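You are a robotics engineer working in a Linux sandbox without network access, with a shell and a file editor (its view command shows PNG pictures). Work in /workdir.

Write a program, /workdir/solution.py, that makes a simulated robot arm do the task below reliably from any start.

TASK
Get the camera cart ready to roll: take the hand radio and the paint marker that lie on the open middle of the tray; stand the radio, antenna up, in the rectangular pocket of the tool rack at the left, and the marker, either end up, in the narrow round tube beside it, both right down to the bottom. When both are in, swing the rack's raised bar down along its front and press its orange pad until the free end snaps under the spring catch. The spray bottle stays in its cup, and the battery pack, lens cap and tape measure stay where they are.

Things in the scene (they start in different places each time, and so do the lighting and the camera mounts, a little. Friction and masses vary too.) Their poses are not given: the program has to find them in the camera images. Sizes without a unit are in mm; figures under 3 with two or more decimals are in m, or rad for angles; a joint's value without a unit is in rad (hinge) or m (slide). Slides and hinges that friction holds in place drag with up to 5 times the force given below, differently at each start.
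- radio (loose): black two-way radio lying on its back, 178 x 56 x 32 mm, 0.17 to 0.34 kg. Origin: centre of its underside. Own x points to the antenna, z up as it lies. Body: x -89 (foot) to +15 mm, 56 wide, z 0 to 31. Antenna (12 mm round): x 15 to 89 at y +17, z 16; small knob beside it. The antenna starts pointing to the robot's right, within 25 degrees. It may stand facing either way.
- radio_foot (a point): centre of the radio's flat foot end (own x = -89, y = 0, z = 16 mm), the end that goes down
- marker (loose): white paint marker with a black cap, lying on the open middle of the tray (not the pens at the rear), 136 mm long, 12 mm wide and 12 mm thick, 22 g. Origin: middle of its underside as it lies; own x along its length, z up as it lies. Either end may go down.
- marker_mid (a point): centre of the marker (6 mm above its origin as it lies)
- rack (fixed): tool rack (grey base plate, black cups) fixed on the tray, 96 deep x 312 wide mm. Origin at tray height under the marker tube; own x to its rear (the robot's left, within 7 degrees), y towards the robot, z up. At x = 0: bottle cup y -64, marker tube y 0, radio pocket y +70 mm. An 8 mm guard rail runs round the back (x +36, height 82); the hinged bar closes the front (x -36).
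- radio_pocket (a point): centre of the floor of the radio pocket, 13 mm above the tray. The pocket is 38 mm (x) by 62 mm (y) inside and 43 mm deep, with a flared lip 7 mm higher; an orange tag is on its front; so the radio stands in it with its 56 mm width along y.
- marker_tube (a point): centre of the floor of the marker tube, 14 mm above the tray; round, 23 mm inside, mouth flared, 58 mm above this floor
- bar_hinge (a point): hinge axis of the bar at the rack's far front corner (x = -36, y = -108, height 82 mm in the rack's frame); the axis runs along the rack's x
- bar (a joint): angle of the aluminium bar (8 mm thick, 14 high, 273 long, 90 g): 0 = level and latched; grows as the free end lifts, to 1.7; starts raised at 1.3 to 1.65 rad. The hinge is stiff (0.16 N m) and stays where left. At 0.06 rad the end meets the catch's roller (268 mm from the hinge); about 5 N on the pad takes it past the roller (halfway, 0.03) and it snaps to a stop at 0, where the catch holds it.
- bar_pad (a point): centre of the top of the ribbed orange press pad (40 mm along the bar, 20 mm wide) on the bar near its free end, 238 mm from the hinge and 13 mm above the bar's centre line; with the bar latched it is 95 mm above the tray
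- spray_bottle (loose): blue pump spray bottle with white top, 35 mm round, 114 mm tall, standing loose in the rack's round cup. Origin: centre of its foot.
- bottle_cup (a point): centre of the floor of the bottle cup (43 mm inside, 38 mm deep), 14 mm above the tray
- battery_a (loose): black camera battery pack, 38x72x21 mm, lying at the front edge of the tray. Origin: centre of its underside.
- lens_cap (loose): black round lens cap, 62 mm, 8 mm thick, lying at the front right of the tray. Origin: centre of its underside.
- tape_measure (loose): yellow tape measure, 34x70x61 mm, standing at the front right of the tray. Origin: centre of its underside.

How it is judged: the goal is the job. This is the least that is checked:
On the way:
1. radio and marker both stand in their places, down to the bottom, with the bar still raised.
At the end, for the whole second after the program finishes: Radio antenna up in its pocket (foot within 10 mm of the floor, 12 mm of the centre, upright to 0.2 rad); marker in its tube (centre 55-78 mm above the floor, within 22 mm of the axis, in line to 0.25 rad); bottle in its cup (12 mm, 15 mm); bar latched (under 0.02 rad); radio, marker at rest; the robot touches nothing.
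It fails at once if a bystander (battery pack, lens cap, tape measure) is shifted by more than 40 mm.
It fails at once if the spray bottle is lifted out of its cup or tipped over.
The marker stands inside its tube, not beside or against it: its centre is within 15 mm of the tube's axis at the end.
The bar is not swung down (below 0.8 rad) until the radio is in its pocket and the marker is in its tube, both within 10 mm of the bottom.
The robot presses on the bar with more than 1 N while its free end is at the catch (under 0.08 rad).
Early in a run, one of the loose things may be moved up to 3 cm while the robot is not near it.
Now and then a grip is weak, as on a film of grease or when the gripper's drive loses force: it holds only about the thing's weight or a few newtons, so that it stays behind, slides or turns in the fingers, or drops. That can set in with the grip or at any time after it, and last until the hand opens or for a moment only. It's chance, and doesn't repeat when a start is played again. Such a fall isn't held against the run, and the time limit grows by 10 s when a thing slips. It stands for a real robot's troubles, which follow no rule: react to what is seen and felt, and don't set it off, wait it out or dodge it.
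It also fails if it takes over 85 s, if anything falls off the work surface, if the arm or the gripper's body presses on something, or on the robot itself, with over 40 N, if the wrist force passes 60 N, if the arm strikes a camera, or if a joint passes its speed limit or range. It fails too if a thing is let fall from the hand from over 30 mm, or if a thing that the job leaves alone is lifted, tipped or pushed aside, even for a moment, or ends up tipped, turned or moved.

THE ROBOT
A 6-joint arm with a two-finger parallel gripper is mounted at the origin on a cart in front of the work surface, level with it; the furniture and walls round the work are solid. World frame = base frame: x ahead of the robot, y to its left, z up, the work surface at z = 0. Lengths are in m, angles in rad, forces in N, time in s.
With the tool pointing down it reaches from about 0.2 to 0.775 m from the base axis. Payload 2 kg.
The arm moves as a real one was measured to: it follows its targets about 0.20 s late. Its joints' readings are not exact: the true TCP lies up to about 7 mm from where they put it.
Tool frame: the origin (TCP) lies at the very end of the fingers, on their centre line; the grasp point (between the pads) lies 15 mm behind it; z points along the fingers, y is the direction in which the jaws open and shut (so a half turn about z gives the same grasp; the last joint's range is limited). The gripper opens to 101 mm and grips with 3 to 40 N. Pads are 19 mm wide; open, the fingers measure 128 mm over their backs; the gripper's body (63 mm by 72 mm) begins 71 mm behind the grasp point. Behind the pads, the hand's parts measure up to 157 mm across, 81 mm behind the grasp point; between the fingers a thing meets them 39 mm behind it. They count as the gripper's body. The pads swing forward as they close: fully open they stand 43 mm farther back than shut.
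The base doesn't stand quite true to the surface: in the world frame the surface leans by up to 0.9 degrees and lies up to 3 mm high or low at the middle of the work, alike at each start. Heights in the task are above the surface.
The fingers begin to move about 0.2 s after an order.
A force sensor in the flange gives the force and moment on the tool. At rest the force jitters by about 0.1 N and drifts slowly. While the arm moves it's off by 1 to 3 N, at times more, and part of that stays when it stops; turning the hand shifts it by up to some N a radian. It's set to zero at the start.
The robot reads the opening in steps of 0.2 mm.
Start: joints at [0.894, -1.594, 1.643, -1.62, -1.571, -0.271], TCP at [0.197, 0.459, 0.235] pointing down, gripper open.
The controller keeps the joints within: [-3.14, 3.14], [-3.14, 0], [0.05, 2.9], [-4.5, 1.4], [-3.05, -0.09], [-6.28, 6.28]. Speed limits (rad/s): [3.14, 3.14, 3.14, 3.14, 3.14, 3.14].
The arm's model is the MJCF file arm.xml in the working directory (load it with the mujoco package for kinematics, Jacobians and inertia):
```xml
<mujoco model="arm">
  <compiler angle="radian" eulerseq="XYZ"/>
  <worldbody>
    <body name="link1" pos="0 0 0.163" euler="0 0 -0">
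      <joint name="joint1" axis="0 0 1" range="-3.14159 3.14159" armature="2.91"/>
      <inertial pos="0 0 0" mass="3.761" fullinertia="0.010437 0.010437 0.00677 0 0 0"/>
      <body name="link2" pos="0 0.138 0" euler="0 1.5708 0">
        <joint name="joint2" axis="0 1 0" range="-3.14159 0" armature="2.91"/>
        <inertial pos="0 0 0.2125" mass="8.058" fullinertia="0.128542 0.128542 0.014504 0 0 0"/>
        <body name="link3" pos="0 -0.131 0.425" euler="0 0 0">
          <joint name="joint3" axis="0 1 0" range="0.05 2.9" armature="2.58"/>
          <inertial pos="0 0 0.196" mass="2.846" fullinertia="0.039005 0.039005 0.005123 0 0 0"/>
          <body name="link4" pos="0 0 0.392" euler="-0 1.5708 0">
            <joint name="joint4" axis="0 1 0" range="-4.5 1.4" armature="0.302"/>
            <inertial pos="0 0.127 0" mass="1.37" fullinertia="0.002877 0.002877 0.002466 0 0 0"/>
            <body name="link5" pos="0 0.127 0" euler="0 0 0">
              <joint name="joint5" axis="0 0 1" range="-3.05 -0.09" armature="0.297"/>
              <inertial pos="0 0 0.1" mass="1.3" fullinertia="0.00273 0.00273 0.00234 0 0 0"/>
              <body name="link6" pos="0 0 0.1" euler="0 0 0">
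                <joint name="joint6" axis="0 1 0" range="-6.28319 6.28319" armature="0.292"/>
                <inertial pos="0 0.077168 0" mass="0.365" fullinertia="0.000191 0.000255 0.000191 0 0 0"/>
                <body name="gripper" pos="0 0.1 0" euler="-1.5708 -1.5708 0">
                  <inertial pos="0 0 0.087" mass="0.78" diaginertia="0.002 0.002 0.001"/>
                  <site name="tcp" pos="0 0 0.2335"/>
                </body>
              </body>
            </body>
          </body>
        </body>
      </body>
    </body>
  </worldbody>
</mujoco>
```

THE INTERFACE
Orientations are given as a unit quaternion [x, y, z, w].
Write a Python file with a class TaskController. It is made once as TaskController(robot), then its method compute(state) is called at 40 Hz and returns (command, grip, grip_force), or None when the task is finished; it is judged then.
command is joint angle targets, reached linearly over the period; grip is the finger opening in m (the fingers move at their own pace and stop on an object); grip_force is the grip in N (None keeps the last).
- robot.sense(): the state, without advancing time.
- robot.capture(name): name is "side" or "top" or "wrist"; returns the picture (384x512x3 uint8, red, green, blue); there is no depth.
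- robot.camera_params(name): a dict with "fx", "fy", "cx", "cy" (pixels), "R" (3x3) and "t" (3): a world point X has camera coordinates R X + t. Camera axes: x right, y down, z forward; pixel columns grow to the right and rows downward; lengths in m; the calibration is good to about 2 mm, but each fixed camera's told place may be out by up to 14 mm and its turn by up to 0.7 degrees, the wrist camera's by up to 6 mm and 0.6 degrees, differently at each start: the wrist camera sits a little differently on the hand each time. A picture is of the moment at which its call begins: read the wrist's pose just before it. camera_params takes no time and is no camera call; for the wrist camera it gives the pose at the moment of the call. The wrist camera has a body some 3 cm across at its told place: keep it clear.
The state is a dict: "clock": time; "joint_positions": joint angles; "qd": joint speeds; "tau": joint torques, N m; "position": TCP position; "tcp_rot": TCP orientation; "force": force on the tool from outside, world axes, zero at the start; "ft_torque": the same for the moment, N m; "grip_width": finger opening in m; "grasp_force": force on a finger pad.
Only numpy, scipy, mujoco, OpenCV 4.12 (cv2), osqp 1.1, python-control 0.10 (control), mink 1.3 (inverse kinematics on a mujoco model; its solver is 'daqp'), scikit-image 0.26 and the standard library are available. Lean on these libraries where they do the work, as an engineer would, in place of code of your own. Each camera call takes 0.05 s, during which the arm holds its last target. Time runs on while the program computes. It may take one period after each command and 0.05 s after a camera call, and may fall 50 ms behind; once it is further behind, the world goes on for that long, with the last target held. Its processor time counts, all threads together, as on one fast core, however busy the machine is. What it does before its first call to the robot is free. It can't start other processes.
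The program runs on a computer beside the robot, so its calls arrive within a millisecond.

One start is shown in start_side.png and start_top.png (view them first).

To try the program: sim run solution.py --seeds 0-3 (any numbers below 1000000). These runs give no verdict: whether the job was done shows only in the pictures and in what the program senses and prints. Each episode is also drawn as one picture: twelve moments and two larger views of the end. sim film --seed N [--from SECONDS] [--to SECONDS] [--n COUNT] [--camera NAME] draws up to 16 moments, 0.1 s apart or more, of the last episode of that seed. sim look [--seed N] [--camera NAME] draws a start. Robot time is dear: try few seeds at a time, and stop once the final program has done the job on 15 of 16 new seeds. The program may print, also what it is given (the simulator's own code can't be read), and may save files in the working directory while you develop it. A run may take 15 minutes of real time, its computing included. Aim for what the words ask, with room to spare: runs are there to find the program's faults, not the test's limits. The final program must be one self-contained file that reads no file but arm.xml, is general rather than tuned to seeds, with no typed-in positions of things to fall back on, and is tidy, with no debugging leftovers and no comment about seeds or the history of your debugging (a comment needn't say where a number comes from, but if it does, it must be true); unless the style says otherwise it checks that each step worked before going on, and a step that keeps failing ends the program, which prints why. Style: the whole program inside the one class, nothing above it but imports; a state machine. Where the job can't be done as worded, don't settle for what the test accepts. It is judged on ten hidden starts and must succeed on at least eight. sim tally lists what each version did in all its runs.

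```bash
cd /workdir; ls -la; sim --help; nproc
```

View /workdir/start_side.png

View /workdir/start_top.png

```text
total 588
drwxr-xr-x  3 agent agent   4096 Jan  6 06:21 .
drwxr-xr-x 23 root  root    4096 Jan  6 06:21 ..
-rw-r--r--  1 agent agent   1909 Jan  1  1970 arm.xml
drwxr-xr-x  2 agent agent   4096 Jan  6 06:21 pics
-rw-r--r--  1 agent agent 268259 Jan  1  1970 start_side.png
-rw-r--r--  1 agent agent 313194 Jan  1  1970 start_top.png
usage: sim [-h] {run,look,film,tally} ...

positional arguments:
  {run,look,film,tally}

options:
  -h, --help            show this help message and exit
4
```

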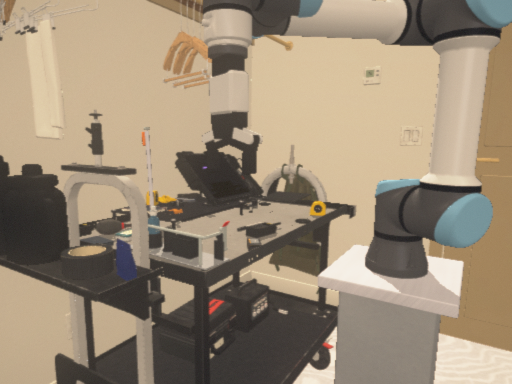

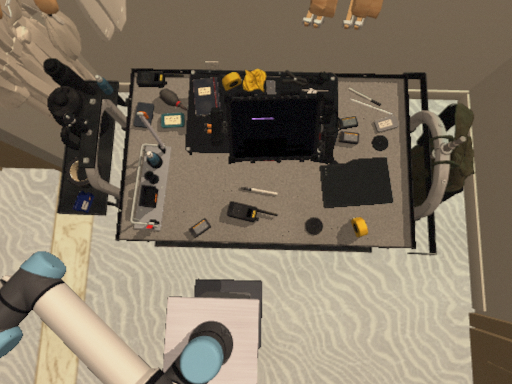

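```bash
cd /workdir; for c in run look film tally; do sim $c --help; done; ls pics; python -c "
import cv2
for n in ['side','top']:
    im=cv2.imread(f'start_{n}.png');print(im.shape)
im=cv2.imread('start_top.png')[50:260,100:440]
cv2.imwrite('/tmp/t.png',cv2.resize(im,None,fx=4,fy=4,interpolation=cv2.INTER_CUBIC))
im=cv2.imread('start_side.png')[100:300,100:370]
cv2.imwrite('/tmp/s.png',cv2.resize(im,None,fx=4.5,fy=4.5,interpolation=cv2.INTER_CUBIC))
"
```

View /tmp/t.png

View /tmp/s.png

```text
usage: sim run [-h] [--seeds SEEDS] [--film] program

positional arguments:
  program

options:
  -h, --help     show this help message and exit
  --seeds SEEDS
  --film
usage: sim look [-h] [--seed SEED] [--camera CAMERA]

options:
  -h, --help       show this help message and exit
  --seed SEED
  --camera CAMERA
usage: sim film [-h] [--seed SEED] [--from START] [--to STOP] [--n N]
                [--camera CAMERA]

options:
  -h, --help       show this help message and exit
  --seed SEED
  --from START
  --to STOP
  --n N
  --camera CAMERA
usage: sim tally [-h] [program]

positional arguments:
  program

options:
  -h, --help  show this help message and exit
(384, 512, 3)
(384, 512, 3)
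```

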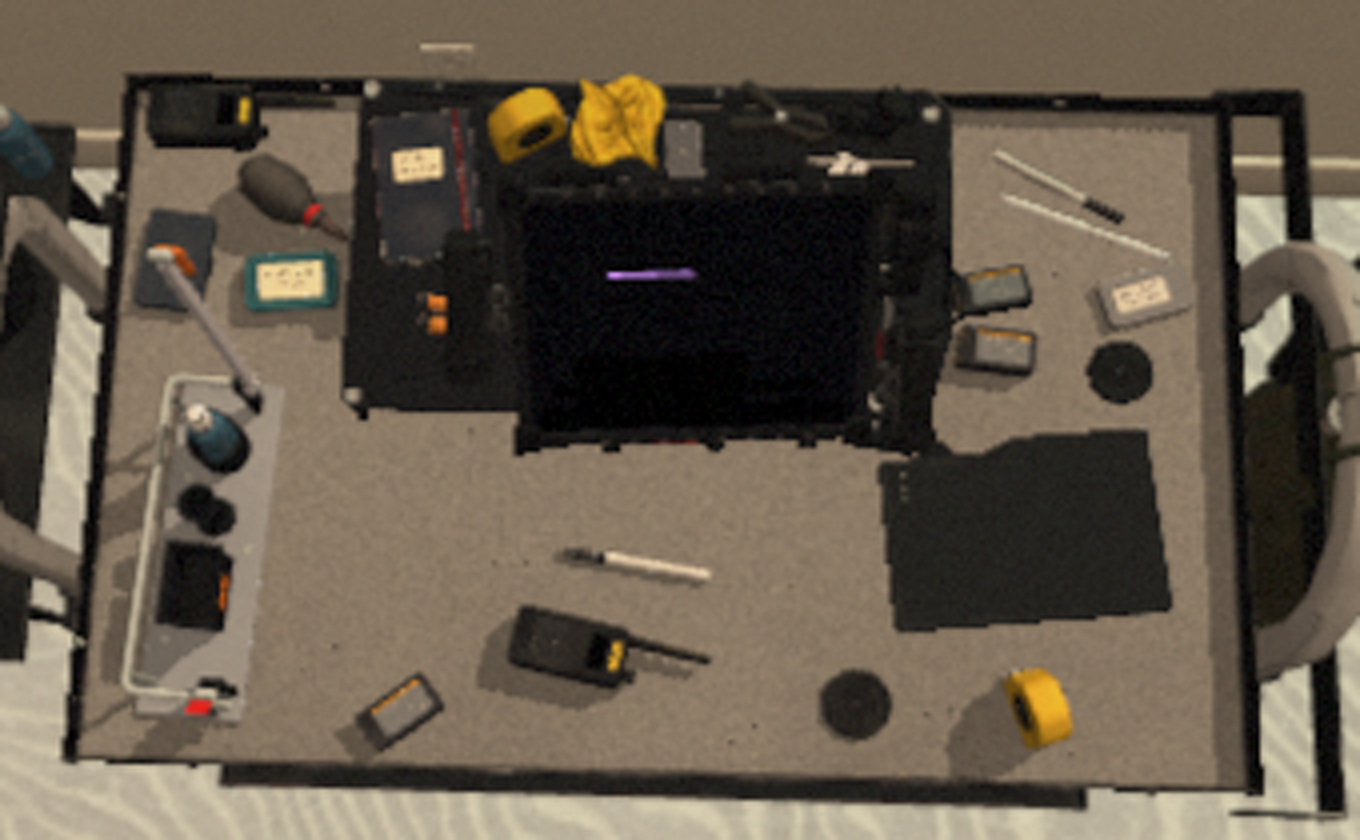

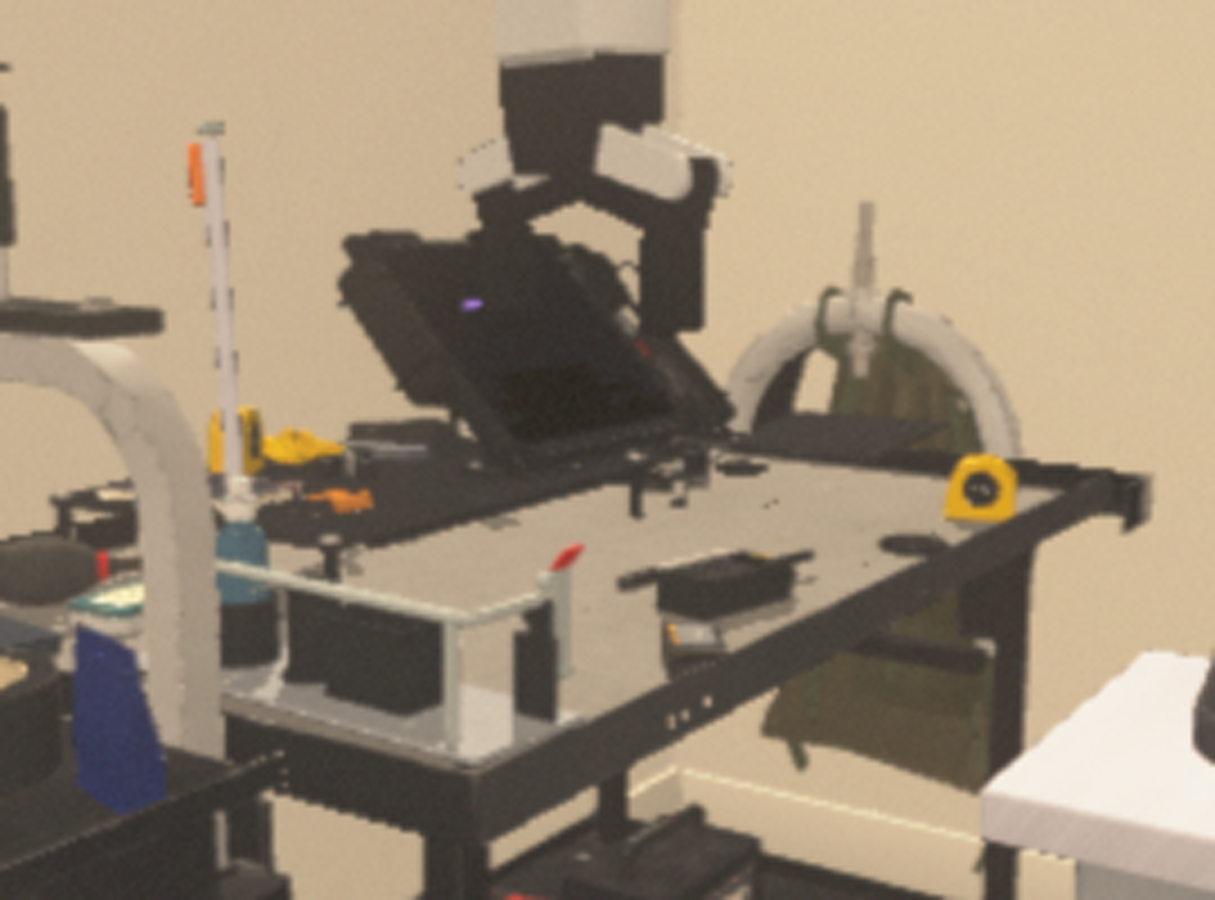

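```bash
cd /workdir; mkdir -p dev; cat > dev/p0.py <<'E'
import numpy as np, pickle, time
class TaskController:
    def __init__(s,r):
        s.r=r
    def compute(s,st):
        d={'st':st}
        for n in ['side','top','wrist']:
            d[n]=(s.r.camera_params(n),s.r.capture(n))
            print(n,d[n][0])
        print(st)
        pickle.dump(d,open('/workdir/dev/p0_%d.pkl'%int(time.time()*1000),'wb'))
        return None
E
sim run dev/p0.py --seeds 0-1; ls dev pics; for s in 2 3 4 5; do sim look --seed $s --camera top; done; sim look --seed 0 --camera wrist; sim tally
```

```text
seed 0: ran (1.45 s)
  peaks (forces smoothed over 0.04 s; joint_speed as a share of its limit): {'wrist_N': 0.03, 'joint_speed': 0.0}
  printed:
    side {'fx': 361.67531695271765, 'fy': 361.67531695271765, 'cx': 252.25187595684588, 'cy': 199.42101456410478, 'R': array([[-0.85363907, -0.52057223, -0.01746101],
           [-0.08250738,  0.16824415, -0.98228633],
           [ 0.5142887 , -0.83707733, -0.18657084]]), 't': array([0.37397895, 0.13987131, 0.94296651])}
    top {'fx': 379.6171938812205, 'fy': 379.6171938812205, 'cx': 254.81254053372697, 'cy': 186.79241812819583, 'R': array([[-0.00312372, -0.99999377,  0.00164579],
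           [-0.98005113,  0.00273436, -0.1987267 ],
           [ 0.19872096, -0.00223373, -0.98005356]]), 't': array([-0.13043015,  0.56093341,  1.29001609])}
    wrist {'fx': 304.31235250597024, 'fy': 304.31235250597024, 'cx': 255.47704203413335, 'cy': 192.0030291308436, 'R': array([[ 9.19123847e-01, -3.93968695e-01,  1.42096066e-04],
           [-3.67175026e-01, -8.56483712e-01,  3.62792160e-01],
           [-1.42807051e-01, -3.33503100e-01, -9.31870071e-01]]), 't': array([0.01221166, 0.39259838, 0.59055086])}
    {'clock': 0.0, 'joint_positions': array([ 0.893676, -1.593912,  1.643448, -1.620288, -1.5708  , -0.271368]), 'qd': array([ 0.00089926, -0.00038892, -0.00096768, -0.00120562, -0.00061612,
            0.00028283]), 'tau': array([ 2.01365097e-01, -2.15172404e+01, -2.24787895e+01, -2.44201418e+00,
           -2.30522781e-03,  2.20637101e-02]), 'position': array([0.1973619 , 0.4593698 , 0.23497486]), 'tcp_rot': array([ 8.35077875e-01,  5.50131750e-01, -2.05368415e-05,  8.53389926e-06]), 'force': array([0., 0., 0.]), 'ft_torque': array([-5.05591664e-05, -7.11383624e-04,  4.30323352e-04]), 'grasp_force': 0.0, 'grip_width': 0.10089000000000001}
seed 1: ran (1.45 s)
  peaks (forces smoothed over 0.04 s; joint_speed as a share of its limit): {'wrist_N': 0.03, 'joint_speed': 0.0}
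  printed:
    side {'fx': 361.67531695271765, 'fy': 361.67531695271765, 'cx': 252.25187595684588, 'cy': 199.42101456410478, 'R': array([[-0.86441443, -0.50268473, -0.00978545],
           [-0.09451362,  0.18157934, -0.97882384],
           [ 0.49381664, -0.84518459, -0.20447036]]), 't': array([0.37027908, 0.14877264, 0.95307483])}
    top {'fx': 379.6171938812205, 'fy': 379.6171938812205, 'cx': 254.81254053372697, 'cy': 186.79241812819583, 'R': array([[-0.01874408, -0.9998223 , -0.00200821],
           [-0.98432656,  0.01880577, -0.17534986],
           [ 0.17535647, -0.00131004, -0.98450414]]), 't': array([-0.12868223,  0.52043113,  1.29413148])}
    wrist {'fx': 304.31235250597024, 'fy': 304.31235250597024, 'cx': 255.47704203413335, 'cy': 192.0030291308436, 'R': array([[ 9.19123847e-01, -3.93968695e-01,  1.42096066e-04],
           [-3.67175026e-01, -8.56483712e-01,  3.62792160e-01],
           [-1.42807051e-01, -3.33503100e-01, -9.31870071e-01]]), 't': array([0.01221608, 0.39259795, 0.5905544 ])}
    {'clock': 0.0, 'joint_positions': array([ 0.8937  , -1.593888,  1.6434  , -1.620324, -1.570788, -0.271284]), 'qd': array([ 5.03551212e-06,  2.41451403e-04, -7.76960898e-04, -7.21247301e-04,
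            1.87223521e-03,  1.41114170e-03]), 'tau': array([  0.2133101 , -21.58947183, -22.45152682,  -2.43383389,
             0.05856386,   0.05132571]), 'position': array([0.19736697, 0.45940095, 0.23499049]), 'tcp_rot': array([ 8.35094378e-01,  5.50106698e-01,  6.18529729e-06, -6.36304292e-06]), 'force': array([0., 0., 0.]), 'ft_torque': array([0.00824534, 0.00549658, 0.00310694]), 'grasp_force': 0.0, 'grip_width': 0.10089000000000001}
2 run
dev:
p0.py
p0_1799216564734.pkl
p0_1799216564766.pkl

pics:
picture: /workdir/pics/look_1.png
picture: /workdir/pics/look_2.png
picture: /workdir/pics/look_3.png
picture: /workdir/pics/look_4.png
picture: /workdir/pics/look_5.png
version 1, dev/p0.py: 2 runs, on seeds 0-1; peak wrist force 0 N, highest fall 0 mm, largest shift of a thing to be left alone 0 mm
The program as it stands hasn't run.
```

```bash
cd /workdir; python -c "
import cv2,numpy as np,pickle,glob
from scipy.spatial.transform import Rotation as Ro
np.set_printoptions(precision=4,suppress=True)
ims=[cv2.imread(f'pics/look_{i}.png') for i in range(1,6)]
print([i.shape for i in ims])
cv2.imwrite('/tmp/t.png',np.vstack([np.hstack([cv2.resize(ims[2*a+b][50:260,100:440],None,fx=2.5,fy=2.5,interpolation=cv2.INTER_CUBIC) for b in range(2)]) for a in range(2)]))
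d=pickle.load(open(sorted(glob.glob('dev/p0_*'))[0],'rb'))
for n in ['side','top','wrist']:
    c=d[n][0];print(n,-c['R'].T@c['t'])
c=d['wrist'][0];R=Ro.from_quat(d['st']['tcp_rot']).as_matrix()
print(R.T@(-c['R'].T@c['t']-d['st']['position']),R.T@c['R'].T,R)
c=d['top'][0]
def bp(u,v,z):
    o=-c['R'].T@c['t'];r=c['R'].T@np.array([(u-c['cx'])/c['fx'],(v-c['cy'])/c['fy'],1]);return o+r*(z-o[2])/r[2]
for n,u,v,z in [('tube',153,179,.014),('radio',241,211,.03),('marker',260,191,0),('corner',118,239,0),('corner',413,247,0),('mon',230,162,0.05),('handle',90,180,.2),('bat',200,228,0.02)]: print(n,bp(u,v,z))
"
```

View /tmp/t.png

View /workdir/pics/look_5.png

```text
[(384, 512, 3), (384, 512, 3), (384, 512, 3), (384, 512, 3), (384, 512, 3)]
side [-0.1365  0.9646  0.3441]
top [ 0.2829 -0.1368  1.3651]
wrist [0.2173 0.538  0.4079]
[ 0.0801 -0.0128 -0.1729] [[ 0.0009 -0.9319 -0.3628]
 [ 1.      0.0008  0.0005]
 [-0.0001 -0.3628  0.9319]] [[ 0.3948  0.9188  0.    ]
 [ 0.9188 -0.3948  0.    ]
 [ 0.     -0.     -1.    ]]
tube [0.5594 0.2305 0.014 ]
radio [ 0.4348 -0.0881  0.03  ]
marker [ 0.5101 -0.1572  0.    ]
corner [0.3462 0.353  0.    ]
corner [ 0.2983 -0.6958  0.    ]
mon [ 0.6085 -0.0518  0.05  ]
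handle [0.5219 0.3771 0.2   ]
bat [0.3784 0.0578 0.02  ]
```

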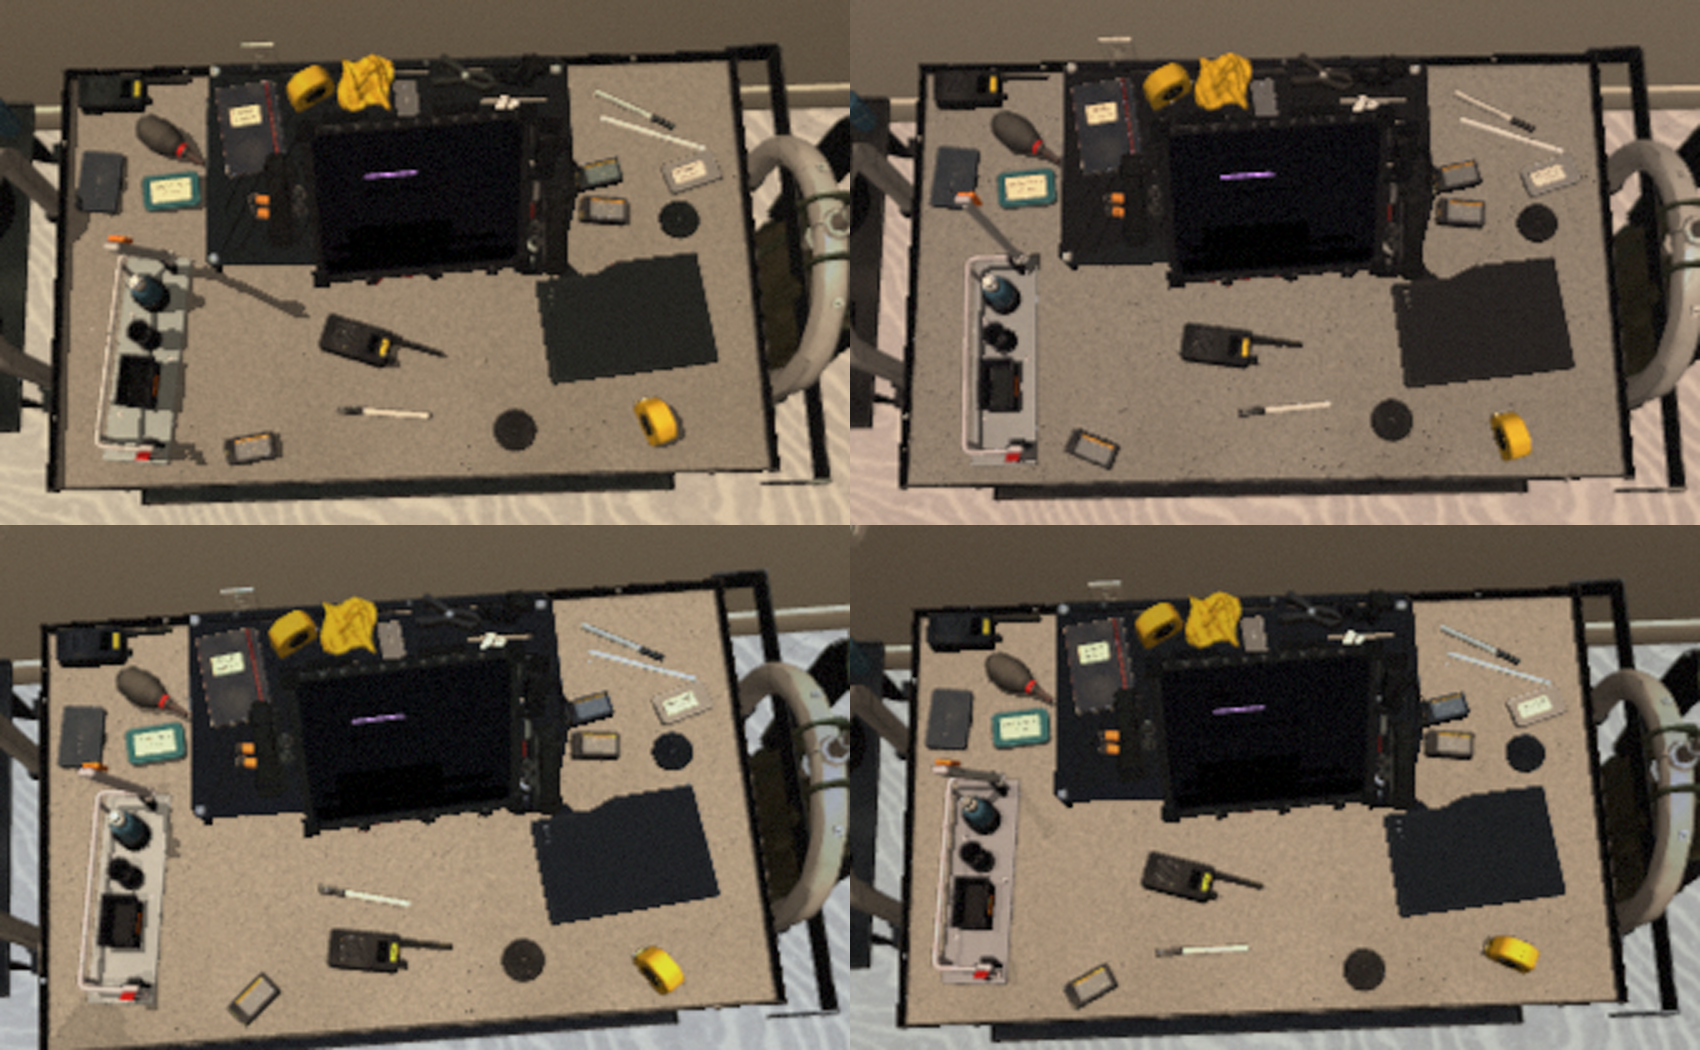

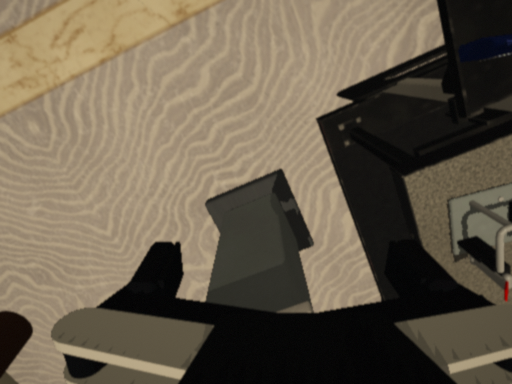

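```bash
cd /workdir; cat > dev/base.txt <<'E'
import numpy as np, pickle, time, mujoco, mink
from scipy.spatial.transform import Rotation as Ro, Slerp
class Base:
    def __init__(s,r):
        s.r=r; s.m=mujoco.MjModel.from_xml_path('arm.xml'); s.cfg=mink.Configuration(s.m)
        s.task=mink.FrameTask('tcp','site',1.,0.5); s.g=None; s.w=0.101; s.f=40; s.log=[]; s.shots=[]
    def fk(s,q):
        s.cfg.update(q); T=s.cfg.get_transform_frame_to_world('tcp','site').as_matrix(); return T[:3,3],T[:3,:3]
    def ik(s,p,R,q):
        s.cfg.update(q); s.task.set_target(mink.SE3.from_rotation_and_translation(mink.SO3.from_matrix(R),np.array(p,float)))
        for i in range(40):
            v=mink.solve_ik(s.cfg,[s.task],1.,'daqp',damping=1e-6,limits=[]); v*=min(1,.4/max(abs(v).max(),1e-9)); s.cfg.integrate_inplace(v,1.)
            if abs(v).max()<1e-4:break
        return s.cfg.q.copy()
    def frame(s,h,t,roll=0):
        return (Ro.from_euler('z',h)*Ro.from_euler('y',-t)*Ro.from_euler('x',np.pi)*Ro.from_euler('z',roll)).as_matrix()
    def move(s,p,R,T):
        p0,R0=s.fk(s.q); sl=Slerp([0,1],Ro.from_matrix([R0,R])); n=int(T*40)
        for i in range(1,n+1):
            u=i/n;u=u*u*u*(10-15*u+6*u*u); s.q=s.ik(p0+u*(np.array(p)-p0),sl(min(u,1)).as_matrix(),s.q); yield
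    def wait(s,T):
        for i in range(int(T*40)): yield
    def shot(s,tag,cams=('wrist',)):
        for c in cams:
            st=s.r.sense(); cp=s.r.camera_params(c); s.shots.append(dict(tag=tag,cam=c,st=st,cp=cp,im=s.r.capture(c)))
    def compute(s,st):
        s.st=st
        if s.g is None: s.q=st['joint_positions'].copy(); s.g=s.run()
        try: next(s.g)
        except StopIteration:
            pickle.dump((s.log,s.shots),open('/workdir/dev/%s_%d.pkl'%(s.name,time.time()*1000),'wb')); return None
        s.log.append((st,s.q.copy(),s.w))
        return s.q,s.w,s.f
E
cat dev/base.txt - > dev/p1.py <<'E'
class TaskController(Base):
    name='p1'
    def run(s):
        H=np.pi/2; d=np.radians
        s.shot('start',('top','side','wrist'))
        yield from s.move([.33,.1,.3],s.frame(H,0),2.)
        for tag,p,R in [('a',[.48,.16,.26],s.frame(H,d(21))),('b',[.5,.13,.18],s.frame(H,d(45))),('c',[.42,.14,.17],s.frame(H,d(45))),
              ('d',[.42,.22,.2],s.frame(0,d(45))),('e',[.46,.22,.22],s.frame(0,d(21))),
              ('f',[.46,-.02,.2],s.frame(H,d(21))),('g',[.46,-.12,.18],s.frame(H,d(21))),('h',[.46,-.12,.12],s.frame(H,d(45))),('i',[.46,-.12,.2],s.frame(0,d(30))),('j',[.46,.0,.2],s.frame(0,d(30))),('k',[.46,.05,.12],s.frame(H,d(45)))]:
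            yield from s.move(p,R,1.6); yield from s.wait(.6); s.shot(tag)
        for w in [.09,.08,.07,.056,.04,.025,.012,0]:
            s.w=w; yield from s.wait(.8); s.shot('w%d'%(w*1000),('wrist','side'))
        s.w=.07
        yield from s.move([.46,.05,.16],s.frame(H,d(45),1.6),1.3)
        for tag,p,R in [('l',[.48,.1,.17],s.frame(H,d(45),np.pi)),('m',[.48,.22,.16],s.frame(H,d(45),np.pi)),('n',[.48,.22,.12],s.frame(H,d(45),np.pi)),('o',[.48,.1,.17],s.frame(H,d(45),np.pi))]:
            yield from s.move(p,R,1.4); yield from s.wait(.6); s.shot(tag,('wrist','side','top'))
        p,R=s.fk(s.q); s.q=s.ik(p+[0,0,.003],R,s.q); yield from s.wait(1)
E
sim run dev/p1.py --seeds 2
```

```text
seed 2: ran (46.3 s)
  peaks (forces smoothed over 0.04 s; joint_speed as a share of its limit): {'wrist_N': 0.78, 'joint_speed': 1.0}
seed 2 drawn, picture: /workdir/pics/film_3_2.png
1 run
```

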